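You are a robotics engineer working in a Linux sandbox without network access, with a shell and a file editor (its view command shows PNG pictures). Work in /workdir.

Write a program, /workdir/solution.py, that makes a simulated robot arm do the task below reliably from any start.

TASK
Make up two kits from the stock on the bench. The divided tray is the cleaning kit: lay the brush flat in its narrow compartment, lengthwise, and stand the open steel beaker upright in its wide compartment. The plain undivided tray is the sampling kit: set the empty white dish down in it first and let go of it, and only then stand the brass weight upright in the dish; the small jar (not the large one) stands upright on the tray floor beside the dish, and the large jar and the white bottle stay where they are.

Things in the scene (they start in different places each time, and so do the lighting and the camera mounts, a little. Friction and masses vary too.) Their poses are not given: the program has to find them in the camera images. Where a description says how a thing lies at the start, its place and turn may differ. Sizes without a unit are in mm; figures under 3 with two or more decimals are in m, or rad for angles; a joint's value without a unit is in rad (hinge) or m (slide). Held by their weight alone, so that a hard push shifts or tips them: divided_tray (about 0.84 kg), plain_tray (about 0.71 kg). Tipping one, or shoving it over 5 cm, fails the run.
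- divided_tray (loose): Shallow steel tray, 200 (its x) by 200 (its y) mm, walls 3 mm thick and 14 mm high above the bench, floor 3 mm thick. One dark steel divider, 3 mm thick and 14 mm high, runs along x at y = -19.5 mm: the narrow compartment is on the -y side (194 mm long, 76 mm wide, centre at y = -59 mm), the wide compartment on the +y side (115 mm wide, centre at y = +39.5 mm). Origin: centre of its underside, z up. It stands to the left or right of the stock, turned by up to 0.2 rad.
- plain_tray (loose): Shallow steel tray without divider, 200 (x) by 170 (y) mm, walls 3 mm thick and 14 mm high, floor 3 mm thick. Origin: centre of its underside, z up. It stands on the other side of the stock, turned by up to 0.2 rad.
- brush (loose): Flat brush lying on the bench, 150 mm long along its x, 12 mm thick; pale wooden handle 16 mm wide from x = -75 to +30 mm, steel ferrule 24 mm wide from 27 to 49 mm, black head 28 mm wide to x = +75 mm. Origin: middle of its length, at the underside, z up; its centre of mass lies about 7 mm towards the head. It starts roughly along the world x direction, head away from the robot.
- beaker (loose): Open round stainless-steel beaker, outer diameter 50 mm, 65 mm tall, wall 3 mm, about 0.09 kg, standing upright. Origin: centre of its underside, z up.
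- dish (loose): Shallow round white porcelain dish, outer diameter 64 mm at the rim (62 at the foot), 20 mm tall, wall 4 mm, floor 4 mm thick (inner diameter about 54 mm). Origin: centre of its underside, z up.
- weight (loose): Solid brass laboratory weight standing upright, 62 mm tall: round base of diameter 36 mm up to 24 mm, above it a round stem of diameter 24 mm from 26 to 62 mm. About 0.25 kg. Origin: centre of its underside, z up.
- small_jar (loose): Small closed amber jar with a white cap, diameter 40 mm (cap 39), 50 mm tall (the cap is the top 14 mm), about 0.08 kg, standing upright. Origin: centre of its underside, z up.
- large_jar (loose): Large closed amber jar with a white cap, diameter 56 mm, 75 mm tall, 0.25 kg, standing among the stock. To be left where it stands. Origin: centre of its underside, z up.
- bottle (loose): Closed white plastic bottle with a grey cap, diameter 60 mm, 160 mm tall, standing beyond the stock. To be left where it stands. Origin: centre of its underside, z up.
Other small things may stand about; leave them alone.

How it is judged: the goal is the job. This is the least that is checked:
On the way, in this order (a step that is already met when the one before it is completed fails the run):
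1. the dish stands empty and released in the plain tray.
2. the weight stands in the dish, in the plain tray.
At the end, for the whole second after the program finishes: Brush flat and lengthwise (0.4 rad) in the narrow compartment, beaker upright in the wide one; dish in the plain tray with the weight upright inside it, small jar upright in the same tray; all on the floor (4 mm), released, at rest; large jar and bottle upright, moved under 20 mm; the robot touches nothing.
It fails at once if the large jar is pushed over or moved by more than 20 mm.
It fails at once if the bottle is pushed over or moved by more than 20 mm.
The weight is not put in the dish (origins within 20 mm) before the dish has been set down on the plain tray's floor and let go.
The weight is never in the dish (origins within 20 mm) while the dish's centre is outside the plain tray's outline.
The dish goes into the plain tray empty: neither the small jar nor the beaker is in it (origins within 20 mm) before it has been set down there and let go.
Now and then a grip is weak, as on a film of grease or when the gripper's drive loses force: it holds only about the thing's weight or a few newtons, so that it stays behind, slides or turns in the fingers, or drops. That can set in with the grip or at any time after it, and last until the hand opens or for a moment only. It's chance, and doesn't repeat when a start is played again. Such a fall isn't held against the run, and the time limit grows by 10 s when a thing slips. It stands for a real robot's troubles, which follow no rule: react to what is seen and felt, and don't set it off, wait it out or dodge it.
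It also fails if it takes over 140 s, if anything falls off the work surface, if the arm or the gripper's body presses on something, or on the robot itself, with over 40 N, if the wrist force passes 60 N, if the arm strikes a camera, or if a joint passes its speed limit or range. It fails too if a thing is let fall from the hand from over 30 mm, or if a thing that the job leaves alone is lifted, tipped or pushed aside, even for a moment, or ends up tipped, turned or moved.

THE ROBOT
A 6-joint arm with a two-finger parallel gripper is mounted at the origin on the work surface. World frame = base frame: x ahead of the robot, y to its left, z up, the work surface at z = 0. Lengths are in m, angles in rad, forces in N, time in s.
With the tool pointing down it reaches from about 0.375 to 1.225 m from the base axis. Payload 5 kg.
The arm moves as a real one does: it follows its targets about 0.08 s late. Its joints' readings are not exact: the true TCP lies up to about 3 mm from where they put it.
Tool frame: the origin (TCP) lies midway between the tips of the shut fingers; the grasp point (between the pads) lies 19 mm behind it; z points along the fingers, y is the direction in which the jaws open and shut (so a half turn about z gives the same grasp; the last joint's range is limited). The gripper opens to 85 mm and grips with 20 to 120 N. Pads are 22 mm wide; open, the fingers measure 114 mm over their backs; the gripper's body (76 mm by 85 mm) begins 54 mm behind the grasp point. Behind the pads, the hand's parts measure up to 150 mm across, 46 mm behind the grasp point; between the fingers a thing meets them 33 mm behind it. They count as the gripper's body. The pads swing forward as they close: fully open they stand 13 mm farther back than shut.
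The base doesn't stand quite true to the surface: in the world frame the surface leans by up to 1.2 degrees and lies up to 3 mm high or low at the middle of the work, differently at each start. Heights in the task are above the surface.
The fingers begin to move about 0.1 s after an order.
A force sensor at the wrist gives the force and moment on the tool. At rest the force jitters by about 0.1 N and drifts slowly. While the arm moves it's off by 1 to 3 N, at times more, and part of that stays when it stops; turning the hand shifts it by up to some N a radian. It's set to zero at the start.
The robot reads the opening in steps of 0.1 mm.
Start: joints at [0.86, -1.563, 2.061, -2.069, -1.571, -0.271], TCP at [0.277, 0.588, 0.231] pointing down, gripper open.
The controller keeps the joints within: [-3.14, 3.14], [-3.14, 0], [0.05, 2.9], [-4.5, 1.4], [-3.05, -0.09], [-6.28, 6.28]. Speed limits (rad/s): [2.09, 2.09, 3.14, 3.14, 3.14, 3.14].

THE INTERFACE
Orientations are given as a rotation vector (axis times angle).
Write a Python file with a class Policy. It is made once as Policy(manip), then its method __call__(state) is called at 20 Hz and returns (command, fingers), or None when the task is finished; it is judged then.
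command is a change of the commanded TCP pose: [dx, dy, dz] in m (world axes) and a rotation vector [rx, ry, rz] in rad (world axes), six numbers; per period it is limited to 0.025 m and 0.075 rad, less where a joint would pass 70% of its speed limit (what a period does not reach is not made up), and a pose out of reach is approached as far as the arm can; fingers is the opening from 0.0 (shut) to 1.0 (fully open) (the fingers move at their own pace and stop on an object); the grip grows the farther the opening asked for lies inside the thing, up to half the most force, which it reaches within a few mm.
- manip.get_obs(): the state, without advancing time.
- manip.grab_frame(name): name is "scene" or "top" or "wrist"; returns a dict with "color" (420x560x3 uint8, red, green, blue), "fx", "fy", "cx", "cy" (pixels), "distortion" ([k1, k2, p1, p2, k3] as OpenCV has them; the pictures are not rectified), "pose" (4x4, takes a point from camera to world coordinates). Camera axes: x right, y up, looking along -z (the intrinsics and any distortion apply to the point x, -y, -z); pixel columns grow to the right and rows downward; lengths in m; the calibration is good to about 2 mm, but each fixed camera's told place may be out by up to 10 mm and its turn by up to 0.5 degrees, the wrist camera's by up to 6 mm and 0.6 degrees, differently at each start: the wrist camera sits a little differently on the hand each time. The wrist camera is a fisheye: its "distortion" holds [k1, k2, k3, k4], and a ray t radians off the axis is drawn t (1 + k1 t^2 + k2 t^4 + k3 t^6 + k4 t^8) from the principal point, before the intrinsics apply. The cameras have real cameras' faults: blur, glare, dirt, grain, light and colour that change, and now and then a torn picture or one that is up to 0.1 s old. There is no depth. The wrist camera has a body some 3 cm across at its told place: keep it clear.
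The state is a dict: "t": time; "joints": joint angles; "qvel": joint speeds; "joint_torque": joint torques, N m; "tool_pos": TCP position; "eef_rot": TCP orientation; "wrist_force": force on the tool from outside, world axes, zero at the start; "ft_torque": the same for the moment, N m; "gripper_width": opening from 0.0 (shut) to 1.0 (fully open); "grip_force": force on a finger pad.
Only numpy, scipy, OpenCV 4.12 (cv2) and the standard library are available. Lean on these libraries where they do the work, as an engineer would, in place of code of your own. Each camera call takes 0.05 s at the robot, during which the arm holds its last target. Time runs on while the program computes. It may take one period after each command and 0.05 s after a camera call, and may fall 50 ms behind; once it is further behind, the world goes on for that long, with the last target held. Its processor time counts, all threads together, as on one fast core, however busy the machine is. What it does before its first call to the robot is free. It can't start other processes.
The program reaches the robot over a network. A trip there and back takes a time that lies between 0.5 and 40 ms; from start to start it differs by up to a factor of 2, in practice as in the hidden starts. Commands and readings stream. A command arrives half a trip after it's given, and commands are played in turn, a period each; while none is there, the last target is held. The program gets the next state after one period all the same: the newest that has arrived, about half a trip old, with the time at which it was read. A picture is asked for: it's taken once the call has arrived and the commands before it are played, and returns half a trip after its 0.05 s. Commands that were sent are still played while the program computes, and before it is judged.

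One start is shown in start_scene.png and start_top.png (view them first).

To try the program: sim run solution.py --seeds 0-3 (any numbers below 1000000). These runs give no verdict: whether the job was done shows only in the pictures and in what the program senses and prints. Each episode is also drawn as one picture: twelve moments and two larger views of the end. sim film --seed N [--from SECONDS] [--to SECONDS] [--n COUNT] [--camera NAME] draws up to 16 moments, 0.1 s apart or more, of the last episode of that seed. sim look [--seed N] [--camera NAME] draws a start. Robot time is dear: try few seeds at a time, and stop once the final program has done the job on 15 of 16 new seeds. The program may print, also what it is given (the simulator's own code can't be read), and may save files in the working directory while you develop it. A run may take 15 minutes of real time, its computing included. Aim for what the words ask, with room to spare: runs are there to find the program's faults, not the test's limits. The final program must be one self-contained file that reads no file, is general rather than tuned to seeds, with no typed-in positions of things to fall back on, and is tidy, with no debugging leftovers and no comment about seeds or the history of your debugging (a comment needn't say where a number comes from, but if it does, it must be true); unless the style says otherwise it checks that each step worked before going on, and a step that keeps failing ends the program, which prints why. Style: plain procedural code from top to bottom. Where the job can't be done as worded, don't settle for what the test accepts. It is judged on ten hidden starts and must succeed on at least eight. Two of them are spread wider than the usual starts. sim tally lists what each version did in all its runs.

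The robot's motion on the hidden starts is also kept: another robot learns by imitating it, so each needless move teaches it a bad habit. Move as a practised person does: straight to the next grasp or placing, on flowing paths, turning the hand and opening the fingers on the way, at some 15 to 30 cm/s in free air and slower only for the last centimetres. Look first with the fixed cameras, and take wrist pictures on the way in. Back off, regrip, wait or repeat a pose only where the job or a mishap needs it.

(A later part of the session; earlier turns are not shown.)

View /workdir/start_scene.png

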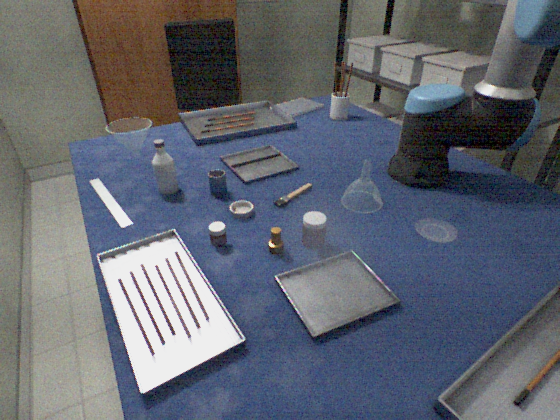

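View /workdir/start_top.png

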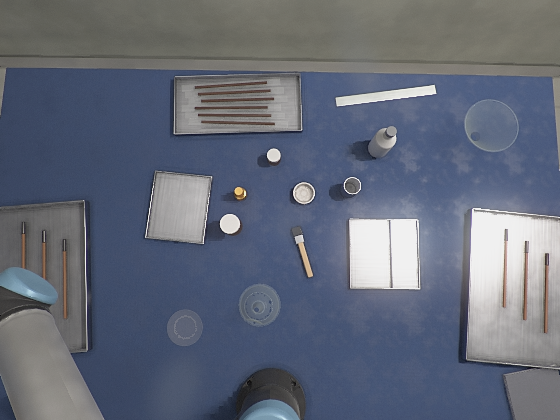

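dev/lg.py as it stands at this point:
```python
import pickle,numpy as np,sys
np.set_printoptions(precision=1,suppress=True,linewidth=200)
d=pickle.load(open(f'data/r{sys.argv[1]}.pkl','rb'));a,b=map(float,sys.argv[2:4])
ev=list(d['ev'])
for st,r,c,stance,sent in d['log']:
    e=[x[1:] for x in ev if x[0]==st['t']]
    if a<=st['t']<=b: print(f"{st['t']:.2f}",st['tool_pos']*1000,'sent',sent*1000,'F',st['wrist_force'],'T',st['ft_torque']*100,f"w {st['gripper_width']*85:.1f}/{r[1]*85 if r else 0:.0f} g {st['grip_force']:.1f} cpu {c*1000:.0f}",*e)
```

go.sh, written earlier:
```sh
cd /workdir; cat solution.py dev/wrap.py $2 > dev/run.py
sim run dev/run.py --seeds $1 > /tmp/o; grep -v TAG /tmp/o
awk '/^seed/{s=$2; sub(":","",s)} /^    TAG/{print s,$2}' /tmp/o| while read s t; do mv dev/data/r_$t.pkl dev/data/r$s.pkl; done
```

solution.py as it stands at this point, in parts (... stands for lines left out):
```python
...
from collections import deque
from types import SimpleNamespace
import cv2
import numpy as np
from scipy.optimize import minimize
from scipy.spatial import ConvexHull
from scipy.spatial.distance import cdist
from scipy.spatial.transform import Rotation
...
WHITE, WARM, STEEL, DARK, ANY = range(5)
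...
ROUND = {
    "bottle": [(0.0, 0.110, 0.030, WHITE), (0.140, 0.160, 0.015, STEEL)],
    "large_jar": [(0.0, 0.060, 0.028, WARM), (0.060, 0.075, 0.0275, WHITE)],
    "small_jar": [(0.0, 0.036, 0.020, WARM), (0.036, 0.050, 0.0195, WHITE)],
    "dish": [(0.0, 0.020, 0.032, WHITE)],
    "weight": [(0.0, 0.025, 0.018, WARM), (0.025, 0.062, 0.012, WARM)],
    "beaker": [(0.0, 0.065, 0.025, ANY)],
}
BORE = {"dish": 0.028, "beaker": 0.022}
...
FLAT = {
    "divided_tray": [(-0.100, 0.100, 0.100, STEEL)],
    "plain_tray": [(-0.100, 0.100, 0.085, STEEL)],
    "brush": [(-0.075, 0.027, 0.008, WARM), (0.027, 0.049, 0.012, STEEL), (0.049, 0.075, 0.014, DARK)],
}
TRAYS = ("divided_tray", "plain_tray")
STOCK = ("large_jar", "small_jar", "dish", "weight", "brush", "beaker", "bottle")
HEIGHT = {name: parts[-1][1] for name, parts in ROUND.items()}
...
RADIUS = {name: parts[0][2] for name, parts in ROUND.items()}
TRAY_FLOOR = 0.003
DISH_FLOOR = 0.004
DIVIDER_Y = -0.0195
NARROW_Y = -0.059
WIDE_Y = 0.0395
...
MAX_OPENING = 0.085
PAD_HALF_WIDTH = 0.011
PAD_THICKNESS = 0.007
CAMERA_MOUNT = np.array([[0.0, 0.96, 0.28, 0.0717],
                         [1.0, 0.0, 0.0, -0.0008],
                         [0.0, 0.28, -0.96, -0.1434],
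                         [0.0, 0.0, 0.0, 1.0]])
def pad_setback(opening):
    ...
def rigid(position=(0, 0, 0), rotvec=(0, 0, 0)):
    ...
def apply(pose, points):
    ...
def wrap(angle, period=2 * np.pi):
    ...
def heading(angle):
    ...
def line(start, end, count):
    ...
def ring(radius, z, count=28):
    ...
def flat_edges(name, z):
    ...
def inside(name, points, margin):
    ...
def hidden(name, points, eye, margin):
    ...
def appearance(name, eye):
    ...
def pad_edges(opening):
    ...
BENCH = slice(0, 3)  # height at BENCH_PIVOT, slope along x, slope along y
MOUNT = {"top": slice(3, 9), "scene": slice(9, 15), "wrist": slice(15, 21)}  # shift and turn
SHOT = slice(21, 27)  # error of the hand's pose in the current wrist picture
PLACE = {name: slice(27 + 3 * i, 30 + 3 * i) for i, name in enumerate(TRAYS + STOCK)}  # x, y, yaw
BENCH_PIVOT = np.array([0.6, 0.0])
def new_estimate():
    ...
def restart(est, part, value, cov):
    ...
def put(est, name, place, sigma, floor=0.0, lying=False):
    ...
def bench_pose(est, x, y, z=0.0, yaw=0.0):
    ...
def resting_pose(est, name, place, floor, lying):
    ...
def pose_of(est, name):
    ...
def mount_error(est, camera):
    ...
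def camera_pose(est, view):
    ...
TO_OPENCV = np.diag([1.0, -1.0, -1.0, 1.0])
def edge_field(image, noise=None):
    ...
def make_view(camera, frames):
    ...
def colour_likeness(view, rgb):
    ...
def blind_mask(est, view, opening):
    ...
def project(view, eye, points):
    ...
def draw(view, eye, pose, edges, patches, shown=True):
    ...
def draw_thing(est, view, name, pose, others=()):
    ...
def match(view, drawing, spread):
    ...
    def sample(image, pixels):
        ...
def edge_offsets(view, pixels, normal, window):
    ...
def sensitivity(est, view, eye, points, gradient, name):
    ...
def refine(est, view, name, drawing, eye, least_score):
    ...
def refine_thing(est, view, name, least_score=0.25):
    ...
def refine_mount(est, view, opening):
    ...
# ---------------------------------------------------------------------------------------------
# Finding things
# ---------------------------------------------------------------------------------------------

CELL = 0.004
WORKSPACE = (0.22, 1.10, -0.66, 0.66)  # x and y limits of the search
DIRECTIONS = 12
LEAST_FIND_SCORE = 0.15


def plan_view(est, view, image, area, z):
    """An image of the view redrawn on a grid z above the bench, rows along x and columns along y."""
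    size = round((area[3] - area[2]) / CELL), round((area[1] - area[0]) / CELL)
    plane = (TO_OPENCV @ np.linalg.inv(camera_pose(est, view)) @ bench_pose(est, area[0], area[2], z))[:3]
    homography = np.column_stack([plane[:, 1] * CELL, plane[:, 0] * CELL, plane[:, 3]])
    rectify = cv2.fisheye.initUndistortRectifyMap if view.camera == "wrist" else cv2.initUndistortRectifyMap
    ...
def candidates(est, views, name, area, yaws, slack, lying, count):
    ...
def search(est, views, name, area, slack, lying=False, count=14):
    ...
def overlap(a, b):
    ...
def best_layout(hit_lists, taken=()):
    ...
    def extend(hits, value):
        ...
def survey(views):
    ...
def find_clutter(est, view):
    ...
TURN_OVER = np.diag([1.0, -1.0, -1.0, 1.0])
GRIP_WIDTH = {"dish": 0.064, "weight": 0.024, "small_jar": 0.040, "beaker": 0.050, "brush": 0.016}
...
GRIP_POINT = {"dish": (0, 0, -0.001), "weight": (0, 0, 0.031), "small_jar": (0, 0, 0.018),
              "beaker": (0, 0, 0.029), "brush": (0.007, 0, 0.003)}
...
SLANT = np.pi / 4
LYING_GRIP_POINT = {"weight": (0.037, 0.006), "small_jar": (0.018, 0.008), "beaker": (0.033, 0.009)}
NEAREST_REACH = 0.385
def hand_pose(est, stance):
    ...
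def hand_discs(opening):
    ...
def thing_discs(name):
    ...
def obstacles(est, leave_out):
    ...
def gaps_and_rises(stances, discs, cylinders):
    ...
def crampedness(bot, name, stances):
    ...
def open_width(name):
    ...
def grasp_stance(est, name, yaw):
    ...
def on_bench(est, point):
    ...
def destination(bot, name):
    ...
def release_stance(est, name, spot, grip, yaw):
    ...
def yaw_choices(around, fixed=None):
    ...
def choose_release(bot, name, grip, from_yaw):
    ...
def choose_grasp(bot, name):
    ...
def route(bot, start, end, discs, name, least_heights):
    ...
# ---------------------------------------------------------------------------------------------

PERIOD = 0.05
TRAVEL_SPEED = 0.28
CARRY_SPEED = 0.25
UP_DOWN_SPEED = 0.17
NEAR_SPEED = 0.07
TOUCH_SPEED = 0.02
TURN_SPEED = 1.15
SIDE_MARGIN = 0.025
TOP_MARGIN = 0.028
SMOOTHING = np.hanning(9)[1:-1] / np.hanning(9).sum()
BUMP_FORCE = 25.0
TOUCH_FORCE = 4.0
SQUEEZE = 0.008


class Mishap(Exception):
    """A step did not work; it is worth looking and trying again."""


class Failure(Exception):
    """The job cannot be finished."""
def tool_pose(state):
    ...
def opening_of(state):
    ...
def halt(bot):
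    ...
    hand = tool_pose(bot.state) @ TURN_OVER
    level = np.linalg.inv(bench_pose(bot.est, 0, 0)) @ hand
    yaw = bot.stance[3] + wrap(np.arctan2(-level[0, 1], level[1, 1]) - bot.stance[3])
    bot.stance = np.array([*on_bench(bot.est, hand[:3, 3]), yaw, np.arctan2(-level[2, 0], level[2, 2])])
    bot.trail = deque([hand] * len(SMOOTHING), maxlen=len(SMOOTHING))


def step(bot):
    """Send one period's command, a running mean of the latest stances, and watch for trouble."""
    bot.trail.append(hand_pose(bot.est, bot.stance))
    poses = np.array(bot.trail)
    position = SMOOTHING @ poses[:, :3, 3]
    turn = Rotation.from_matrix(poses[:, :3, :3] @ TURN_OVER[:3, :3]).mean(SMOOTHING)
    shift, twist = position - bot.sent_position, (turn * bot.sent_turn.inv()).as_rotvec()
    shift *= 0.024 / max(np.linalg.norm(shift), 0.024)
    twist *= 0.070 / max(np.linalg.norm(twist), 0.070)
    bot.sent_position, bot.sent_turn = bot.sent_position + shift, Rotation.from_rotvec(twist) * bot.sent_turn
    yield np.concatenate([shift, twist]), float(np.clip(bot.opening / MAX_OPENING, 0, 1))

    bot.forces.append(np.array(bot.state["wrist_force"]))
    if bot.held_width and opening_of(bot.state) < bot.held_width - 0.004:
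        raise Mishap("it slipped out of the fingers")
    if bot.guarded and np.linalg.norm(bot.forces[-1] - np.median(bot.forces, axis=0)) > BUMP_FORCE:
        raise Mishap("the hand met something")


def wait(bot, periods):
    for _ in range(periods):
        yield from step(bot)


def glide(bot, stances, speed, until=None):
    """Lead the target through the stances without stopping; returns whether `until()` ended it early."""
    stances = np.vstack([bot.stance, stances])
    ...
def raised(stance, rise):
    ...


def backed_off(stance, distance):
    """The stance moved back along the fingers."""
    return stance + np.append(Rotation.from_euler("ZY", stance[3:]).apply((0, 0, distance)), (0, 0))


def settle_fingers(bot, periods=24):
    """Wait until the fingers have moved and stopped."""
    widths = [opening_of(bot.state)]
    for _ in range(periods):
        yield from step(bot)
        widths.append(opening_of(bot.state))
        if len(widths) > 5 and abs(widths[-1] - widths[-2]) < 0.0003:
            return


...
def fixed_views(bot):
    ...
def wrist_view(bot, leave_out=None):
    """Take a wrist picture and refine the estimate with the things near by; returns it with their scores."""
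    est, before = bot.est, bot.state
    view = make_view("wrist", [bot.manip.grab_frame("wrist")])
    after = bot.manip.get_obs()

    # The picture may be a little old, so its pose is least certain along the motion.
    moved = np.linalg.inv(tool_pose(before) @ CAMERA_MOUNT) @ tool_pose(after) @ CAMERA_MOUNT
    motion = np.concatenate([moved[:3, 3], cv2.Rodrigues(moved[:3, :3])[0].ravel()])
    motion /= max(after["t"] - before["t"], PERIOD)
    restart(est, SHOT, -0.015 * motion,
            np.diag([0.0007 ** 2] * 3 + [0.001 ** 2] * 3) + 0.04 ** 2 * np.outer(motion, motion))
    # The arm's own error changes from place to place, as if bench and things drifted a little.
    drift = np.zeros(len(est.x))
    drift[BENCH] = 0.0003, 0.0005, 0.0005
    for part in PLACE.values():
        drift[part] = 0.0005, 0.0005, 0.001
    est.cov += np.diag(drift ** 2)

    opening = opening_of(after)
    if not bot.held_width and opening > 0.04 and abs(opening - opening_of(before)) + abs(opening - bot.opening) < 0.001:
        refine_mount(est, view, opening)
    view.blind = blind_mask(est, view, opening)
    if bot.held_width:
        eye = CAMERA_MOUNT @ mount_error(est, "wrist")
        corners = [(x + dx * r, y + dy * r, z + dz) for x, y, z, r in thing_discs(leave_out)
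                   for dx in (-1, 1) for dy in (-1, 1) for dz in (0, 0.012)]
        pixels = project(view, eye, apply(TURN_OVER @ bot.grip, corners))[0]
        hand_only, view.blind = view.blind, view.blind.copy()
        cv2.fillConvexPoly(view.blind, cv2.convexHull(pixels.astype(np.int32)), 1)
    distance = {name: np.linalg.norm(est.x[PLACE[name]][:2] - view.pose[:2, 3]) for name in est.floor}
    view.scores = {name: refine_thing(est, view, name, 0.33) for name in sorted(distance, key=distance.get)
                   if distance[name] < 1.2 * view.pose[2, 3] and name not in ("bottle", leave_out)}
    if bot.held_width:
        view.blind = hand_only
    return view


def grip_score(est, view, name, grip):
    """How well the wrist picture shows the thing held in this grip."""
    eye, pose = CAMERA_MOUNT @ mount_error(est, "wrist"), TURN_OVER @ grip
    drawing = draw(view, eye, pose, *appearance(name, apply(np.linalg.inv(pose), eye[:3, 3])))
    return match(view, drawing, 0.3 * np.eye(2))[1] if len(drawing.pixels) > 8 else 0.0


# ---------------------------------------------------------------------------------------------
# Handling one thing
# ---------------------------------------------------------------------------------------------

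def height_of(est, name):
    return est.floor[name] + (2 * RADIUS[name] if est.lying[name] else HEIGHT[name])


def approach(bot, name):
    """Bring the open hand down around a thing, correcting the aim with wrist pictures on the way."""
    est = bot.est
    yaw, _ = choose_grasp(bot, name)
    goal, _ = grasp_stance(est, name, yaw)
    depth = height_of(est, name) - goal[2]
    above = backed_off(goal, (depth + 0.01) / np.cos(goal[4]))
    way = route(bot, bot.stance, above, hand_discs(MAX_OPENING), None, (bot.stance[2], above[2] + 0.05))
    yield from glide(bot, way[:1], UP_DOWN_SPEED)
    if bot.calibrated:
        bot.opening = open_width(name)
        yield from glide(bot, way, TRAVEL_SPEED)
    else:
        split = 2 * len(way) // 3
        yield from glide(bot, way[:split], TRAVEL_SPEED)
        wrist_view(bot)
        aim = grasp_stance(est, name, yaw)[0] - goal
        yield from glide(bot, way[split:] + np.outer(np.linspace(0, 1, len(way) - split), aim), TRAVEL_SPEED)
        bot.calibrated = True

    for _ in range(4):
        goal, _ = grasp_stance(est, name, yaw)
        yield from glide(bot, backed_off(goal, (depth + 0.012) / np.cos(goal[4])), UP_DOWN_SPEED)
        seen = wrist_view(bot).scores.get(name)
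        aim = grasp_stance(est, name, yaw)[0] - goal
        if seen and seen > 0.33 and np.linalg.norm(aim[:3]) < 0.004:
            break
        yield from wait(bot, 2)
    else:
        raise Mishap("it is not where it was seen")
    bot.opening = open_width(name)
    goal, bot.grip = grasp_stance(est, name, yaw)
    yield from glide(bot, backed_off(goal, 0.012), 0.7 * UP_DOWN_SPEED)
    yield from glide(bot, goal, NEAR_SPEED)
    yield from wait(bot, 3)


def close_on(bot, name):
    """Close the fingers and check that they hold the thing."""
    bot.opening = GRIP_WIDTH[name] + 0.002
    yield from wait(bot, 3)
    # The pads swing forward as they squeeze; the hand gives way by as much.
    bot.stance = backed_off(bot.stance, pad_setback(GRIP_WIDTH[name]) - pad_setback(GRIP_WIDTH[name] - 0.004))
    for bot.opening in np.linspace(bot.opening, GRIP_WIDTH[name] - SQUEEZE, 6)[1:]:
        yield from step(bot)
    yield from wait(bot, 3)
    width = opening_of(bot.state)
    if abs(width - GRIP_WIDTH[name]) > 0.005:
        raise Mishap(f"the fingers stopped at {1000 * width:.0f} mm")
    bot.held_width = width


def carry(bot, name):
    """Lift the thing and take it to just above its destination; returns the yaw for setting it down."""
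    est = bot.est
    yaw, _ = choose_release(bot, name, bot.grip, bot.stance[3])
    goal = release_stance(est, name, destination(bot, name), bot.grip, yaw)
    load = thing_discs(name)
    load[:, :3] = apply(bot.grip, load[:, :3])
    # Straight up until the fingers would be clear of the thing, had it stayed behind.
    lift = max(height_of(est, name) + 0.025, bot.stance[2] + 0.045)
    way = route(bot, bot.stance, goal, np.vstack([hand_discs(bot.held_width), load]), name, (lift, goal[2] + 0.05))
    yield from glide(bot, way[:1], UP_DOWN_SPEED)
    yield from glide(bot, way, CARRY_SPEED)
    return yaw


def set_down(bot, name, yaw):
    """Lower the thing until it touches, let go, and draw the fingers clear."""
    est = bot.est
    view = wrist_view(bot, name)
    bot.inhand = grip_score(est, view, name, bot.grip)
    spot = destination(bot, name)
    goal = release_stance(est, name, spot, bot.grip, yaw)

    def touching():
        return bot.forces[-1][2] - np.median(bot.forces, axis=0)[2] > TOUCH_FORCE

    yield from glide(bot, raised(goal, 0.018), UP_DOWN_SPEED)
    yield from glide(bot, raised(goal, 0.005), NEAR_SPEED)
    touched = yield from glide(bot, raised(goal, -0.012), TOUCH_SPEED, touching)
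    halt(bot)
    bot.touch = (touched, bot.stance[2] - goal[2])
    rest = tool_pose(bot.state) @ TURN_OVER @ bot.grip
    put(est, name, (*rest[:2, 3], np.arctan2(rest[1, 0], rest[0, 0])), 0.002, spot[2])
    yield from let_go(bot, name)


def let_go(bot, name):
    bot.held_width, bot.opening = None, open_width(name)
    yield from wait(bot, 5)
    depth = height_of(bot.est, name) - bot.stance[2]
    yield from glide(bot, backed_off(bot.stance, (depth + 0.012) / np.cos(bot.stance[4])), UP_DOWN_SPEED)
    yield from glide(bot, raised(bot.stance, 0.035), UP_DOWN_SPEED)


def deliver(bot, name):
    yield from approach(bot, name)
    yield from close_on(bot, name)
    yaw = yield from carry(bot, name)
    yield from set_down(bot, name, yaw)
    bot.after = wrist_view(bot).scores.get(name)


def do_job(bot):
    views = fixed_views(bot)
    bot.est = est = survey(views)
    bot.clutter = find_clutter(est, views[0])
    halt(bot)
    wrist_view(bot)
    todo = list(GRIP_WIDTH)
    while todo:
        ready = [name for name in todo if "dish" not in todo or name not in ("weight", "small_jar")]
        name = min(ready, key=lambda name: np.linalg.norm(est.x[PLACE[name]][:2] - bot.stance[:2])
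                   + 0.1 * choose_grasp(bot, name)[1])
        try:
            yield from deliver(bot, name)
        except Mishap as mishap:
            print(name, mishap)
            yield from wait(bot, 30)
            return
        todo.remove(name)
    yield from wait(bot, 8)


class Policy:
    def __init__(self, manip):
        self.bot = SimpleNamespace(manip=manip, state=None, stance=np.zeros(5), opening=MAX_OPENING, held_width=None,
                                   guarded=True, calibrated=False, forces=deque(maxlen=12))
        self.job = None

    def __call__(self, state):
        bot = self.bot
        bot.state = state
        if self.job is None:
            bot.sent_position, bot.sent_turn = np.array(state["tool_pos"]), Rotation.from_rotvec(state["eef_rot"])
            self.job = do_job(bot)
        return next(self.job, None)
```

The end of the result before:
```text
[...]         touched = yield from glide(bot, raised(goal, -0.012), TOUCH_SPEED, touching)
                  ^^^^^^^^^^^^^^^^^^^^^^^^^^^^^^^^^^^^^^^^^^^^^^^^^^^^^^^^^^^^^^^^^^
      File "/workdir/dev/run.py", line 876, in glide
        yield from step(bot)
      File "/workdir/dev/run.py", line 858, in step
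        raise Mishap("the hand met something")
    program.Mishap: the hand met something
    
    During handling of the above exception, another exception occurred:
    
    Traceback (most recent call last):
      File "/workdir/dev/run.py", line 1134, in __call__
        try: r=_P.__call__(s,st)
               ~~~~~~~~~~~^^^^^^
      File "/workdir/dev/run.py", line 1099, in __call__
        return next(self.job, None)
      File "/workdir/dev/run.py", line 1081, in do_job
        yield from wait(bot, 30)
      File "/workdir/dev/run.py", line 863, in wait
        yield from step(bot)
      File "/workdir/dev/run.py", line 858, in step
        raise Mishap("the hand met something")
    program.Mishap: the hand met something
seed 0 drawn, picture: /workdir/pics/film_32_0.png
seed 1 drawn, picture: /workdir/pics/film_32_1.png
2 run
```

```bash
cd /workdir/dev; wc -l ../solution.py; python3 lg.py 0 4.0 4.7; echo; python3 lg.py 0 7.2 8.3; echo; python3 lg.py 1 5.4 6.4
```

```text
1099 ../solution.py
4.02 [545.4  91.7   3.5] sent [545.6  91.7   0.5] F [-0.4  0.6 -0.3] T [-3.7  1.8  0.6] w 85.0/66 g 0.0 cpu 0
4.07 [545.4  91.7   1.8] sent [545.6  91.7   0.4] F [-0.   0.1  0.2] T [-2.5  1.8 -0.3] w 85.0/66 g 0.0 cpu 1
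4.12 [545.4  91.7   0.9] sent [545.6  91.7   0.4] F [ 0.1 -0.3 -0.3] T [-4.1  1.1 -0.2] w 80.5/64 g 0.0 cpu 0
4.17 [545.4  91.7   0.4] sent [545.6  91.7   0.5] F [-0.2 -0.1 -0.2] T [-3.5  2.   0.2] w 74.0/62 g 0.0 cpu 0
4.22 [545.5  91.7   0.3] sent [545.6  91.7   0.7] F [ 0.3  0.2 -0.1] T [-2.5  0.4  0.4] w 67.3/60 g 0.0 cpu 0
4.27 [545.5  91.7   0.4] sent [545.5  91.7   1. ] F [0.1 0.1 0. ] T [-3.2  0.2 -0.7] w 64.2/58 g 0.0 cpu 0
4.32 [545.6  91.7   0.7] sent [545.5  91.7   1.2] F [-1.4  0.4  6.4] T [ 1.2 41.6  0.3] w 62.3/56 g 11.5 cpu 1
4.37 [545.9  91.6   1.1] sent [545.5  91.7   1.3] F [-1.2  0.5  6.2] T [11.3 37.7  0.8] w 61.0/56 g 52.4 cpu 1
4.42 [545.9  91.6   1.3] sent [545.5  91.7   1.4] F [0.3 0.2 0.3] T [-6.  -7.9 -0.2] w 60.6/56 g 64.7 cpu 0
4.47 [545.7  91.7   1.3] sent [545.5  91.7   1.4] F [-0.2  0.2 -0.8] T [-4.6 -1.5 -1.2] w 60.6/56 g 64.8 cpu 0
4.52 [545.6  91.7   1.3] sent [545.5  91.7   1.7] F [-0.2  0.1 -0.9] T [-3.7  1.4 -0.5] w 60.6/56 g 64.9 cpu 8 ('carry', 'dish')
4.57 [545.5  91.7   1.4] sent [545.5  91.7   3.1] F [ 0.1 -0.  -1. ] T [-3.2  2.   0.3] w 60.1/56 g 72.7 cpu 0
4.62 [545.4  91.7   1.5] sent [545.5  91.6   6.5] F [-0.2 -0.2 -1.4] T [-4.2  2.4 -0. ] w 61.2/56 g 26.9 cpu 0
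4.67 [545.4  91.7   2.4] sent [545.4  91.5  12.1] F [-0.  -0.5 -2.3] T [-3.8  1.9  0.5] w 61.5/56 g 12.5 cpu 0

7.22 [ 491.2 -227.6   -0.7] sent [ 490.9 -227.3   -0.8] F [0.1 0.3 0.1] T [-1.   2.4  1.2] w 66.6/85 g 0.0 cpu 0
7.28 [ 491.  -227.4   -0.7] sent [ 490.9 -227.3   -0.8] F [ 0.3  0.1 -0.3] T [-2.9  0.5  1. ] w 73.4/85 g 0.0 cpu 0
7.33 [ 491.  -227.3   -0.7] sent [ 490.9 -227.3   -0.8] F [0.5 0.1 0.1] T [-3.7 -0.2 -1.1] w 80.0/85 g 0.0 cpu 0
7.38 [ 490.9 -227.3   -0.8] sent [ 490.9 -227.3   -0.8] F [ 0.7  0.  -0. ] T [-3.7  0.5 -0.4] w 84.7/85 g 0.0 cpu 0
7.42 [ 490.9 -227.3   -0.8] sent [ 490.9 -227.3   -0.8] F [ 0.2  0.  -0.3] T [-2.8  0.6 -0.9] w 85.0/85 g 0.0 cpu 1
7.47 [ 490.9 -227.3   -0.8] sent [ 490.9 -227.3   -0.8] F [ 0.4  0.  -0.2] T [-4.   0.2 -0.5] w 85.0/85 g 0.0 cpu 1
7.53 [ 490.9 -227.3   -0.8] sent [ 490.9 -227.3   -0.8] F [ 0.3 -0.  -0.1] T [-4.7  0.5  0.3] w 85.0/85 g 0.0 cpu 0
7.58 [ 490.9 -227.3   -0.8] sent [ 490.9 -227.3   -0.8] F [ 0.3  0.  -0. ] T [-3.4  0.   0.1] w 85.0/85 g 0.0 cpu 0
7.62 [ 490.9 -227.3   -0.8] sent [ 490.9 -227.3   -0.8] F [ 0.2  0.  -0.3] T [-4.9  0.5  0.6] w 85.0/85 g 0.0 cpu 1
7.67 [ 490.9 -227.3   -0.8] sent [ 490.9 -227.3   -0.8] F [ 0.3 -0.   0. ] T [-4.3  0.5 -0.5] w 85.0/85 g 0.0 cpu 0
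7.72 [ 490.9 -227.3   -0.8] sent [ 490.9 -227.3   -0.8] F [ 0.1 -0.1  0. ] T [-4.4  0.   0.3] w 85.0/85 g 0.0 cpu 0
7.78 [ 490.9 -227.3   -0.8] sent [ 490.9 -227.3   -0.8] F [ 0.3  0.  -0. ] T [-3.8 -0.2  0.1] w 85.0/85 g 0.0 cpu 1
7.83 [ 490.9 -227.3   -0.8] sent [ 490.9 -227.3   -0.8] F [ 0.3 -0.  -0.1] T [-4.6 -0.3 -1. ] w 85.0/85 g 0.0 cpu 0
7.88 [ 490.9 -227.3   -0.8] sent [ 490.9 -227.3   -0.8] F [ 0.3  0.1 -0.4] T [-3.1 -0.8 -0.1] w 85.0/85 g 0.0 cpu 0
7.92 [ 490.9 -227.3   -0.8] sent [ 490.9 -227.3   -0.8] F [0.3 0.  0. ] T [-5.  -0.5  0.2] w 85.0/85 g 0.0 cpu 0
7.97 [ 490.9 -227.3   -0.8] sent [ 490.9 -227.3   -0.8] F [ 0.1 -0.1 -0.1] T [-3.8  0.7 -0.2] w 85.0/85 g 0.0 cpu 1
8.03 [ 490.9 -227.3   -0.8] sent [ 490.9 -227.3   -0.8] F [ 0.4 -0.2 -0. ] T [-4.1 -0.1 -0.3] w 85.0/85 g 0.0 cpu 1
8.07 [ 490.9 -227.3   -0.8] sent [ 490.9 -227.3   -0.8] F [ 0.5  0.2 -0. ] T [-3.8  1.1 -0.3] w 85.0/85 g 0.0 cpu 0
8.12 [ 490.9 -227.3   -0.8] sent [ 490.9 -227.3   -0.8] F [ 0.3 -0.  -0.1] T [-3.6 -0.2 -0.1] w 85.0/85 g 0.0 cpu 0
8.18 [ 490.9 -227.3   -0.8] sent [ 490.9 -227.3   -0.8] F [ 0.5  0.1 -0. ] T [-4.6  0.   1. ] w 85.0/85 g 0.0 cpu 0
8.22 [ 490.9 -227.3   -0.8] sent [ 490.9 -227.3   -0.8] F [ 0.4 -0.2  0. ] T [-4.4  0.  -0.6] w 85.0/85 g 0.0 cpu 0
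8.28 [ 490.9 -227.3   -0.8] sent [ 490.9 -227.3   -0.8] F [ 0.5  0.1 -0.2] T [-4.7  0.  -0.3] w 85.0/85 g 0.0 cpu 0

5.43 [579.6 217.5  -2.7] sent [578.9 217.4  -3.4] F [-2.1  0.1 13.7] T [ 7.6 72.9  0.9] w 61.2/56 g 61.7 cpu 0
5.48 [579.6 217.5  -2.7] sent [578.9 217.4  -3.4] F [-2.3  0.4 13.5] T [ 7.4 72.8  0.2] w 61.2/56 g 61.7 cpu 1
5.53 [579.7 217.5  -2.7] sent [578.9 217.4  -3.4] F [-2.1  0.1 13.9] T [ 7.9 72.4  0.3] w 61.2/56 g 61.7 cpu 0
5.58 [579.6 217.5  -2.7] sent [578.9 217.4  -3.4] F [-2.5  0.3 13.8] T [ 7.9 73.   0.8] w 61.2/56 g 61.7 cpu 0
5.63 [579.6 217.5  -2.7] sent [578.9 217.4  -3.4] F [-2.   0.3 13.7] T [ 8.5 73.2 -0.3] w 61.2/56 g 61.7 cpu 0
5.68 [579.6 217.5  -2.7] sent [578.9 217.4  -3.4] F [-2.3  0.1 13.6] T [ 8.  73.7 -0.1] w 61.2/56 g 61.7 cpu 0
5.73 [579.6 217.5  -2.7] sent [578.9 217.4  -3.4] F [-2.2  0.2 13.7] T [ 7.9 73.9  0.5] w 61.2/56 g 61.7 cpu 0
5.78 [579.6 217.5  -2.7] sent [578.9 217.4  -3.4] F [-2.1  0.2 13.5] T [ 8.9 72.5  0.9] w 61.2/56 g 61.7 cpu 1
5.83 [579.6 217.5  -2.7] sent [578.9 217.4  -3.4] F [-2.3  0.1 13.7] T [ 7.8 73.3  0.7] w 61.2/0 g 61.7 cpu 0
```

```bash
cd /workdir/dev; python3 lg.py 0 4.7 7.2 | cut -c1-150; ls data | grep r_
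```

```text
4.72 [545.3  91.6   4.5] sent [545.4  91.4  19.7] F [-0.2 -0.2 -2.2] T [-4.1  1.5 -0.3] w 61.6/56 g 10.5 cpu 0
4.77 [545.1  91.6   8.6] sent [545.2  91.   28.4] F [-0.8 -0.8 -2.3] T [-3.6  2.8  0.1] w 61.6/56 g 10.1 cpu 0
4.82 [545.   91.5  14.7] sent [545.   89.7  37.6] F [ 0.1  0.  -2.4] T [-2.8  1.4 -0.8] w 61.6/56 g 10.1 cpu 0
4.87 [545.   91.2  22.5] sent [544.4  87.   47. ] F [ 0.4 -0.  -1.2] T [2.  0.7 0.5] w 61.6/56 g 10.0 cpu 0
4.92 [544.9  90.4  31.3] sent [543.6  82.4  56.5] F [ 0.6  0.9 -0.8] T [ 9.4 -1.  -0.4] w 61.6/56 g 10.0 cpu 1
4.97 [544.6  88.5  40.5] sent [542.3  75.7  65.4] F [ 0.6  1.2 -0.4] T [13.6 -0.3  0.5] w 61.6/56 g 10.0 cpu 1
5.02 [544.  85.  50.] sent [540.8  67.2  72.8] F [ 0.8  0.7 -0.8] T [17.4  0.   0.1] w 61.6/56 g 10.0 cpu 0
5.07 [543.1  79.7  59.2] sent [539.   57.2  78.5] F [ 0.4  0.7 -1.5] T [18.6 -0.9  1. ] w 61.6/56 g 10.0 cpu 0
5.12 [541.9  72.5  67.5] sent [537.1  46.1  82.5] F [-0.9  1.4 -0.2] T [15.9  0.9 -0.6] w 61.6/56 g 10.0 cpu 1
5.17 [540.4  63.6  74.4] sent [535.   34.3  85.4] F [-0.7 -0.8 -1. ] T [10.5  1.2  0.2] w 61.6/56 g 10.0 cpu 0
5.22 [538.7  53.3  79.6] sent [532.9  22.3  87.7] F [ 1.2 -0.3  0.4] T [ 6.9 -0.6  0.2] w 61.6/56 g 10.0 cpu 0
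5.27 [536.7  42.1  83.4] sent [530.8  10.3  89.5] F [ 0.9 -0.9 -0.2] T [ 2.8  1.6 -0.6] w 61.6/56 g 10.0 cpu 0
5.32 [534.6  30.4  86.1] sent [528.7  -1.9  90.6] F [ 0.4  0.  -1.6] T [-0.9  1.9 -0.4] w 61.6/56 g 10.0 cpu 0
5.37 [532.4  18.4  88.3] sent [526.6 -14.   91.1] F [-0.2  0.1 -0.1] T [-0.8  1.9  0.6] w 61.6/56 g 10.0 cpu 1
5.42 [530.3   6.3  89.8] sent [524.5 -26.3  91.2] F [-0.4  1.  -1.7] T [-1.9  1.8 -0.9] w 61.6/56 g 10.0 cpu 0
5.47 [528.2  -5.9  90.7] sent [522.4 -38.5  91. ] F [-0.7 -0.1 -0.3] T [-2.8  1.4 -0.5] w 61.6/56 g 10.0 cpu 0
5.52 [526.1 -18.1  91.1] sent [520.2 -50.8  90.7] F [-1.  -0.9  0.9] T [-2.7  1.  -0.2] w 61.6/56 g 10.0 cpu 0
5.57 [523.9 -30.3  91.1] sent [518.1 -63.   90.2] F [-0.6 -0.8  0.2] T [-3.6  1.2  0.6] w 61.6/56 g 10.0 cpu 1
5.62 [521.8 -42.6  90.9] sent [516.  -75.2  89.3] F [-0.5  0.8 -0.2] T [-2.4  2.3 -0.5] w 61.6/56 g 10.0 cpu 0
5.67 [519.7 -54.8  90.5] sent [513.9 -87.3  87.6] F [1.  0.3 0.4] T [-3.2  1.7 -0.2] w 61.6/56 g 10.0 cpu 0
5.72 [517.6 -67.   89.8] sent [511.9 -99.2  85.3] F [ 0.4 -1.3  0.4] T [-3.3  1.6  0.5] w 61.6/56 g 10.0 cpu 0
5.77 [515.5 -79.1  88.6] sent [ 509.8 -111.1   82.4] F [ 1.  -0.9 -0.1] T [-3.9  2.5  0. ] w 61.6/56 g 10.0 cpu 1
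5.82 [513.4 -91.2  86.8] sent [ 507.8 -122.9   79.1] F [ 0.4 -0.8  0.2] T [-3.6  2.1 -0.2] w 61.6/56 g 10.0 cpu 0
5.87 [ 511.4 -103.1   84.2] sent [ 505.8 -134.7   75.6] F [ 0.3 -1.2 -0.2] T [-5.   2.  -0.4] w 61.6/56 g 10.0 cpu 0
5.92 [ 509.3 -115.    81.2] sent [ 503.8 -146.5   72.1] F [ 0.8 -0.4  0.3] T [-4.4  1.7 -0.6] w 61.6/56 g 10.0 cpu 0
5.97 [ 507.3 -126.8   77.9] sent [ 501.8 -158.2   68.6] F [ 1.5 -0.1  0.9] T [-1.9  1.8  0.3] w 61.6/56 g 10.0 cpu 0
6.02 [ 505.2 -138.6   74.4] sent [ 499.7 -170.    65. ] F [ 0.1  0.4 -0.1] T [-4.1  2.  -1.4] w 61.6/56 g 10.0 cpu 0
6.07 [ 503.2 -150.3   70.9] sent [ 497.7 -181.8   61.5] F [ 0.1  0.9 -0.1] T [-3.1  0.8  0.4] w 61.6/56 g 10.0 cpu 1
6.12 [ 501.2 -162.1   67.4] sent [ 495.7 -193.5   58. ] F [-0.2  0.4 -0.7] T [-3.9  1.4 -0.8] w 61.6/56 g 10.0 cpu 0
6.17 [ 499.2 -173.8   63.9] sent [ 493.8 -204.9   54.4] F [-0.7 -0.5  0.1] T [-3.6  0.7 -0.2] w 61.6/56 g 10.0 cpu 24 ('set_down', 'dish')
6.28 [ 495.9 -192.4   58.3] sent [ 492.1 -214.7   50.3] F [-0.1  2.1  0.1] T [27.8 -6.1  0. ] w 61.6/56 g 9.9 cpu 0
6.33 [ 494.7 -199.    56.1] sent [ 491.  -221.9   45.3] F [-0.6  0.7  1.2] T [18.1 -0.3 -0.6] w 61.6/56 g 9.9 cpu 0
6.38 [ 493.3 -208.1   52.8] sent [ 490.4 -226.1   39.3] F [ 0.5 -0.8 -0.6] T [-13.2   2.6  -0.2] w 61.6/56 g 9.9 cpu 1
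6.42 [ 492.1 -216.5   48.5] sent [ 490.3 -227.8   32.4] F [-1.1 -1.9 -1. ] T [-28.3   7.   -1.1] w 61.6/56 g 9.9 cpu 0
6.47 [ 491.2 -222.7   43.2] sent [ 490.4 -228.    25.5] F [-0.8 -1.8  0.2] T [-31.8   6.7  -0.6] w 61.6/56 g 9.9 cpu 1
6.53 [ 490.7 -226.3   37. ] sent [ 490.6 -227.8   19.3] F [-0.8 -2.4 -0.6] T [-25.9   4.7  -0. ] w 61.6/56 g 9.9 cpu 0
6.58 [ 490.6 -227.7   30.2] sent [ 490.7 -227.6   14.3] F [-0.7 -1.3 -1. ] T [-15.9   2.6   0.1] w 61.6/56 g 9.9 cpu 1
6.62 [ 490.5 -227.9   23.6] sent [ 490.8 -227.5   10.3] F [-0.3 -0.3 -1.1] T [-7.8  1.9  0.7] w 61.6/56 g 9.9 cpu 0
6.67 [ 490.6 -227.7   17.8] sent [ 490.9 -227.5    7.3] F [ 0.4 -0.2 -1.2] T [-5.   1.4 -0. ] w 61.6/56 g 9.9 cpu 0
6.72 [ 490.6 -227.5   13.1] sent [ 490.9 -227.4    4.9] F [ 0.7 -0.2 -1. ] T [-4.4  0.7 -0.3] w 61.6/56 g 9.9 cpu 0
6.78 [ 490.6 -227.4    9.4] sent [ 490.9 -227.4    3. ] F [-0.  -0.4 -1.4] T [-4.  -0.3 -0.2] w 61.6/56 g 9.9 cpu 0
6.83 [ 490.7 -227.3    6.5] sent [ 490.9 -227.4    1.7] F [ 0.7 -0.2 -1. ] T [-3.9  1.8 -0.4] w 61.6/56 g 9.9 cpu 0
6.88 [ 490.7 -227.3    4.3] sent [ 490.9 -227.3    0.6] F [ 0.3 -0.2 -0.7] T [-3.   0.9 -0.1] w 61.6/56 g 9.9 cpu 0
6.92 [ 490.8 -227.3    2.5] sent [ 490.9 -227.3   -0.4] F [-0.2  0.3 -0.7] T [-4.4  0.1 -0.3] w 61.6/56 g 9.9 cpu 1
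6.97 [ 490.8 -227.3    1.2] sent [ 490.9 -227.3   -1.4] F [ 0.2 -0.  -0.7] T [-4.   0.4 -1.1] w 61.6/56 g 9.9 cpu 0
7.03 [ 490.9 -227.3    0.2] sent [ 490.9 -227.3   -2.4] F [0.1 0.  1. ] T [3.1 6.1 1.6] w 61.6/56 g 10.1 cpu 0
7.08 [ 490.9 -227.3   -0.8] sent [ 490.9 -227.3   -0.8] F [-2.1  1.7 17. ] T [30.4 44.7  1. ] w 61.6/85 g 20.2 cpu 0 ('let_go', 'dish')
7.12 [ 491.6 -227.9   -1.1] sent [ 490.9 -227.3   -0.8] F [-0.3  0.  25.1] T [51.4 40.7  0.8] w 62.1/85 g 12.6 cpu 0
7.17 [ 491.6 -228.    -0.8] sent [ 490.9 -227.3   -0.8] F [ 0.4 -0.4  3.7] T [-8.8 -2.5 -0.3] w 62.1/85 g 1.9 cpu 1
```

```bash
cd /workdir; python3 - <<'E'
s=open('solution.py').read()
s=s[:s.index('def grip_score(')]
s=s.replace("TOUCH_SPEED = 0.02\n","SLOW_SPEED = 0.04\nTOUCH_SPEED = 0.012\n").replace("TOUCH_FORCE = 4.0","TOUCH_FORCE = 3.0\nFIRM_GRIP = 30.0")
a=s.index('def settle_fingers'); b=s.index('# -----',a); s=s[:a]+s[b:]
s=s.replace('''    if bot.held_width and opening_of(bot.state) < bot.held_width - 0.004:
        raise Mishap("it slipped out of the fingers")
    if bot.guarded and np.linalg.norm(bot.forces[-1] - np.median(bot.forces, axis=0)) > BUMP_FORCE:
        raise Mishap("the hand met something")
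''','''    if bot.held_width and opening_of(bot.state) < bot.held_width - 0.003:
        bot.held_width = None
        raise Mishap("it slipped out of the fingers")
    if guarded and np.linalg.norm(extra_force(bot)) > BUMP_FORCE:
        raise Mishap("the hand met something")
''').replace("def step(bot):","def extra_force(bot):\n    \"\"\"The wrist force beyond what it has been of late.\"\"\"\n    return bot.forces[-1] - np.median(bot.forces, axis=0)\n\n\ndef step(bot, guarded=True):")
s=s.replace('''def wait(bot, periods):
    for _ in range(periods):
        yield from step(bot)''','''def wait(bot, periods):
    for _ in range(periods):
        yield from step(bot, guarded=False)''').replace("BUMP_FORCE = 25.0","BUMP_FORCE = 12.0")
s+='''def grip_score(est, view, name, grip):
    """How well the wrist picture shows the thing held in this grip."""
    eye, pose = CAMERA_MOUNT @ mount_error(est, "wrist"), TURN_OVER @ grip
    drawing = draw(view, eye, pose, *appearance(name, apply(np.linalg.inv(pose), eye[:3, 3])))
    return match(view, drawing, 0.4 * np.eye(2))[1] if len(drawing.pixels) > 8 else 0.0


def slipped(grip, slide, tilt):
    """The grip after the thing has slid towards the fingertips and turned between the pads."""
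    pads = np.array([0, 0, 0.010])
    return rigid(pads - (0, 0, slide), (0, tilt, 0)) @ rigid(-pads) @ grip


def check_grip(bot, name):
    """Look at the held thing and correct the grip if it has slid or turned; returns whether it had."""
    view = wrist_view(bot, name)

    def misfit(slip):
        return 0.1 * abs(slip[1]) - grip_score(bot.est, view, name, slipped(bot.grip, *slip))

    unmoved = misfit((0, 0))
    bot.inhand = -unmoved
    slides = np.arange(-0.003, apply(bot.grip, (0, 0, HEIGHT[name]))[2], 0.003)
    best = min(((slide, 0.0) for slide in slides), key=misfit)
    if misfit(best) > -0.4:
        best = min(((slide, tilt) for slide in slides[1::2] for tilt in np.arange(-0.75, 0.8, 0.15)), key=misfit)
    bot.inhand = (-unmoved, -misfit(best), *best)
    if misfit(best) > min(unmoved - 0.1, -0.3):
        return False
    simplex = np.array(best) + [(0, 0), (0.002, 0), (0, 0.08)]
    best = minimize(misfit, best, method="Nelder-Mead", options={"initial_simplex": simplex, "maxfev": 25}).x
    bot.grip = slipped(bot.grip, *best)
    return True


def floor_at(est, name, place):
    """The height of what a thing found at this place rests on."""
    if name == "weight" and np.linalg.norm(place[:2] - est.x[PLACE["dish"]][:2]) < 0.015:
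        return est.floor["dish"] + DISH_FLOOR
    point = bench_pose(est, *place[:2], 0.005)[:3, 3]
    in_tray = any(inside(tray, apply(np.linalg.inv(pose_of(est, tray)), point), 0.0) for tray in TRAYS)
    return TRAY_FLOOR * in_tray


def find_again(est, views, name):
    """Search for a thing that is not where it was, standing or on its side; returns whether it was found."""
    others = [SimpleNamespace(name=other, place=est.x[PLACE[other]]) for other in STOCK
              if other != name and {name, other} != {"weight", "dish"}]
    x, y = est.x[PLACE[name]][:2]
    for area, enough in (((x - 0.16, x + 0.16, y - 0.16, y + 0.16), 0.3), (WORKSPACE, LEAST_FIND_SCORE)):
        hits = [hit for lying in {False, name in LYING_GRIP_POINT} for hit in search(est, views, name, area, 1, lying)
                if not any(overlap(hit, other) for other in others)]
        best = max(hits, key=lambda hit: hit.score, default=None)
        print("search", name, best and (best.place, best.lying, best.score))
        if best and best.score > enough:
            put(est, name, best.place, 0.005, floor_at(est, name, best.place), best.lying)
            for view in views:
                refine_thing(est, view, name)
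            return True
    return False


# ---------------------------------------------------------------------------------------------
# Handling one thing
# ---------------------------------------------------------------------------------------------

def height_of(est, name):
    return est.floor[name] + (2 * RADIUS[name] if est.lying[name] else HEIGHT[name])


def clear_of(est, name, stance):
    """The stance moved back along the fingers until their tips are just above the thing."""
    return backed_off(stance, max(height_of(est, name) + 0.012 - stance[2], 0) / np.cos(stance[4]))


def approach(bot, name):
    """Bring the open hand down around a thing, correcting the aim with wrist pictures on the way."""
    est = bot.est
    yaw, _ = choose_grasp(bot, name)
    goal, _ = grasp_stance(est, name, yaw)
    above = clear_of(est, name, goal)
    way = route(bot, bot.stance, above, hand_discs(MAX_OPENING), None, (bot.stance[2], above[2] + 0.05))
    yield from glide(bot, way[:1], UP_DOWN_SPEED)
    if not bot.calibrated:
        # The first aim rests on the fixed cameras, so it gets an early correction.
        early, way = np.split(way, [2 * len(way) // 3])
        yield from glide(bot, early, TRAVEL_SPEED)
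        wrist_view(bot)
        way += np.outer(np.linspace(0, 1, len(way)), grasp_stance(est, name, yaw)[0] - goal)
        bot.calibrated = True
    bot.opening = open_width(name)
    yield from glide(bot, way, TRAVEL_SPEED)

    for _ in range(4):
        goal, _ = grasp_stance(est, name, yaw)
        yield from glide(bot, clear_of(est, name, goal), UP_DOWN_SPEED)
        score = wrist_view(bot).scores.get(name) or 0.0
        if score > LEAST_SEEN_SCORE and np.linalg.norm((grasp_stance(est, name, yaw)[0] - goal)[:3]) < 0.005:
            break
    else:
        raise Mishap("it is not where it was seen")
    goal, bot.grip = grasp_stance(est, name, yaw)
    yield from glide(bot, backed_off(goal, 0.012), 0.7 * UP_DOWN_SPEED)
    yield from glide(bot, goal, NEAR_SPEED)
    yield from wait(bot, 3)


def close_on(bot, name):
    """Close the fingers softly and check that they hold the thing."""
    width = GRIP_WIDTH[name]
    bot.opening = width + 0.002
    yield from wait(bot, 3)
    # The pads swing forward as they squeeze; the hand gives way by as much.
    bot.stance = backed_off(bot.stance, pad_setback(width) - pad_setback(width - 0.004))
    for opening in np.linspace(bot.opening, width - SQUEEZE, 6)[1:]:
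        bot.opening = opening
        yield from wait(bot, 1)
    yield from wait(bot, 3)
    found = opening_of(bot.state)
    if not width - 0.005 < found < width + 0.004:
        raise Mishap(f"the fingers stopped at {1000 * found:.0f} mm")
    bot.held_width = found


def take(bot, name):
    """Grip the thing and lift it straight up; a grip that goes weak before it is clear is taken afresh."""
    est, start = bot.est, bot.stance
    # High enough for the fingers to be clear of the thing, should it stay behind.
    top = raised(start, max(height_of(est, name) + 0.025 - start[2], 0.045))

    def weak():
        return bot.state["grip_force"] < FIRM_GRIP

    for _ in range(3):
        yield from close_on(bot, name)
        if not weak():
            if not (yield from glide(bot, top, UP_DOWN_SPEED, weak)):
                return
            halt(bot)
            yield from lower(bot, start, 0.002)
        print(f"{name}: the grip is weak, taking it afresh")
        bot.held_width, bot.opening = None, open_width(name)
        yield from wait(bot, 5)
        yield from glide(bot, start, NEAR_SPEED)
    raise Mishap("the grip stays weak")


def carry(bot, name):
    """Take the thing to just above its destination."""
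    yaw, _ = choose_release(bot, name, bot.grip, bot.stance[3])
    goal = release_stance(bot.est, name, destination(bot, name), bot.grip, yaw)
    load = thing_discs(name)
    load[:, :3] = apply(bot.grip, load[:, :3])
    discs = np.vstack([hand_discs(bot.held_width), load])
    way = route(bot, bot.stance, goal, discs, name, (bot.stance[2], goal[2] + 0.055))
    yield from glide(bot, way[:1], UP_DOWN_SPEED)
    yield from glide(bot, way, CARRY_SPEED)
    yield from glide(bot, raised(goal, 0.032), UP_DOWN_SPEED)


def lower(bot, goal, beyond):
    """Go down ever more slowly until the held thing touches; returns how far above the goal it stopped."""

    def touching():
        return extra_force(bot)[2] > TOUCH_FORCE + 30 * np.linalg.norm(bot.state["tool_pos"] - bot.sent_position) * 10

    for rise, speed in ((0.020, 0.7 * UP_DOWN_SPEED), (0.006, SLOW_SPEED), (-beyond, TOUCH_SPEED)):
        if bot.stance[2] > goal[2] + rise and (yield from glide(bot, raised(goal, rise), speed, touching)):
            break
    else:
        yield from glide(bot, bot.stance, TOUCH_SPEED, touching)
    halt(bot)
    return bot.stance[2] - goal[2]


def set_down(bot, name):
    """Check the grip and lower the thing onto its place; one that is stopped too early gets a second try."""
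    est = bot.est
    for last_try in (False, True):
        shifted = check_grip(bot, name)
        goal = release_stance(est, name, destination(bot, name), bot.grip, bot.stance[3])
        if shifted:
            print(f"{name}: it has shifted in the fingers")
            halt(bot)
            yield from glide(bot, raised(goal, 0.020), UP_DOWN_SPEED)
        above = yield from lower(bot, goal, 0.008)
        bot.touch = above
        if above < 0.008 or last_try:
            break
        yield from glide(bot, raised(bot.stance, 0.030), UP_DOWN_SPEED)
        yield from wait(bot, 5)
    rest = tool_pose(bot.state) @ TURN_OVER @ bot.grip
    put(est, name, (*rest[:2, 3], np.arctan2(rest[1, 0], rest[0, 0])), 0.002, destination(bot, name)[2])
    return abs(above) < 0.006


def let_go(bot, name):
    """Open the fingers and draw them clear of the thing."""
    bot.held_width, bot.opening = None, open_width(name)
    yield from wait(bot, 4)
    if opening_of(bot.state) < GRIP_WIDTH[name] + 0.002:
        yield from wait(bot, 4)
    yield from glide(bot, clear_of(bot.est, name, bot.stance), UP_DOWN_SPEED)
    yield from glide(bot, raised(bot.stance, 0.030), UP_DOWN_SPEED)


def deliver(bot, name):
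    """Take one thing to its place and see that it stands there."""
    yield from approach(bot, name)
    yield from take(bot, name)
    yield from carry(bot, name)
    felt_right = yield from set_down(bot, name)
    yield from let_go(bot, name)
    bot.after = wrist_view(bot).scores.get(name) or 0.0
    if bot.after < LEAST_SEEN_SCORE and not felt_right:
        raise Mishap("it is not to be seen where it was set down")


def recover(bot, name):
    """Free the hand after a mishap, and find out where everything is now."""
    est = bot.est
    halt(bot)
    if bot.held_width:
        bot.stance = raised(bot.stance, 0.003)
        yield from wait(bot, 6)
        yield from lower(bot, raised(bot.stance, -0.006), bot.stance[2])
    if bot.lifted:
        est.x[PLACE[name]][:2] = bot.stance[:2]
    bot.held_width, bot.opening = None, open_width(name)
    yield from wait(bot, 5)
    view_point = np.array([*bot.stance[:2], max(bot.stance[2], 0.13), bot.stance[3], 0.0])
    yield from glide(bot, [clear_of(est, name, bot.stance), view_point], UP_DOWN_SPEED)
    yield from wait(bot, 8)
    views = fixed_views(bot) + [wrist_view(bot, name)]
    if not find_again(est, views, name):
        raise Failure(f"the {name} cannot be found")


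# ---------------------------------------------------------------------------------------------
# The job
# ---------------------------------------------------------------------------------------------

def in_place(bot, name):
    """Whether a thing stands where it belongs, clear of the walls."""
    est = bot.est
    if est.lying[name]:
        return False
    if name in ("dish", "weight"):
        off = np.linalg.norm(est.x[PLACE[name]][:2] - destination(bot, name)[:2])
        return off < (0.02 if name == "dish" else 0.011)
    tray = "plain_tray" if name == "small_jar" else "divided_tray"
    low, high = {"small_jar": (-0.082, 0.082), "beaker": (-0.018, 0.097), "brush": (-0.097, -0.021)}[name]
    discs = thing_discs(name)
    x, y, _ = apply(np.linalg.inv(pose_of(est, tray)) @ pose_of(est, name), discs[:, :3]).T
    room = discs[:, 3] + 0.001
    beside_dish = np.linalg.norm(est.x[PLACE[name]][:2] - est.x[PLACE["dish"]][:2]) > 0.05
    return beside_dish and np.all((abs(x) + room < 0.097) & (y - room > low) & (y + room < high))


def next_thing(bot):
    """The handiest thing still to be moved, or None; the dish goes before the rest of its kit."""
    todo = [name for name in GRIP_WIDTH if not in_place(bot, name)]
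    ready = [name for name in todo if "dish" not in todo or name not in ("weight", "small_jar")]

    def effort(name):
        return np.linalg.norm(bot.est.x[PLACE[name]][:2] - bot.stance[:2]) + 0.1 * choose_grasp(bot, name)[1]

    return min(ready, key=effort, default=None)


def do_job(bot):
    for _ in range(3):
        views = fixed_views(bot)
        bot.est = survey(views)
        if bot.est:
            break
    else:
        raise Failure("the fixed cameras do not show all the things")
    bot.clutter = find_clutter(bot.est, views[0])
    halt(bot)
    wrist_view(bot)

    tries = dict.fromkeys(GRIP_WIDTH, 0)
    while name := next_thing(bot):
        tries[name] += 1
        if tries[name] > MOST_TRIES:
            raise Failure(f"the {name} is still not in place after {MOST_TRIES} tries")
        try:
            bot.lifted = True
            yield from deliver(bot, name)
        except Mishap as mishap:
            print(f"{name}: {mishap}")
            yield from recover(bot, name)
    yield from wait(bot, len(SMOOTHING))
    print("both kits are made up")


class Policy:
    def __init__(self, manip):
        self.bot = SimpleNamespace(manip=manip, state=None, stance=np.zeros(5), opening=MAX_OPENING,
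                                   held_width=None, calibrated=False, forces=deque(maxlen=12))
        self.job = None

    def __call__(self, state):
        bot = self.bot
        bot.state = state
        if self.job is None:
            bot.sent_position, bot.sent_turn = np.array(state["tool_pos"]), Rotation.from_rotvec(state["eef_rot"])
            self.job = do_job(bot)
        try:
            return next(self.job, None)
        except (Failure, Mishap) as reason:
            print(f"giving up: {reason}")
            return None
'''
s=s.replace("LEAST_FIND_SCORE = 0.15\n","LEAST_FIND_SCORE = 0.15\nLEAST_SEEN_SCORE = 0.33\n").replace("refine_thing(est, view, name, 0.33)","refine_thing(est, view, name, LEAST_SEEN_SCORE)").replace("SQUEEZE = 0.008\n","SQUEEZE = 0.008\nMOST_TRIES = 5\n")
s=s.replace("TOUCH_FORCE + 30 * np.linalg.norm(bot.state[\"tool_pos\"] - bot.sent_position) * 10","TOUCH_FORCE + 300 * np.linalg.norm(bot.state[\"tool_pos\"] - bot.sent_position)")
open('solution.py','w').write(s)
E
bash dev/go.sh 1-2
```

```text
seed 1: ran (15.32 s, 0.51 s of it while the program computed)
  peaks (forces smoothed over 0.04 s; joint_speed as a share of its limit): {'wrist_N': 20.21, 'joint_speed': 0.41}
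  printed:
    4.2 dish w=61.0 F=65 fz=0.0
    dish: it has shifted in the fingers
    7.0 done dish {'inhand': array([ 0.4075,  0.5165, -0.003 ,  0.    ]), 'touch': np.float64(0.0054), 'after': np.float64(0.5134)}
    9.6 brush w=14.1 F=59 fz=2.6
    brush: the hand met something
    giving up: the hand met something
seed 2: ran (6.82 s, 0.58 s of it while the program computed)
  peaks (forces smoothed over 0.04 s; joint_speed as a share of its limit): {'wrist_N': 43.27, 'joint_speed': 0.21}
  printed:
    4.5 brush w=14.2 F=84 fz=32.5
    brush: the hand met something
    giving up: the hand met something
seed 1 drawn, picture: /workdir/pics/film_34_1.png
seed 2 drawn, picture: /workdir/pics/film_34_2.png
2 run
```

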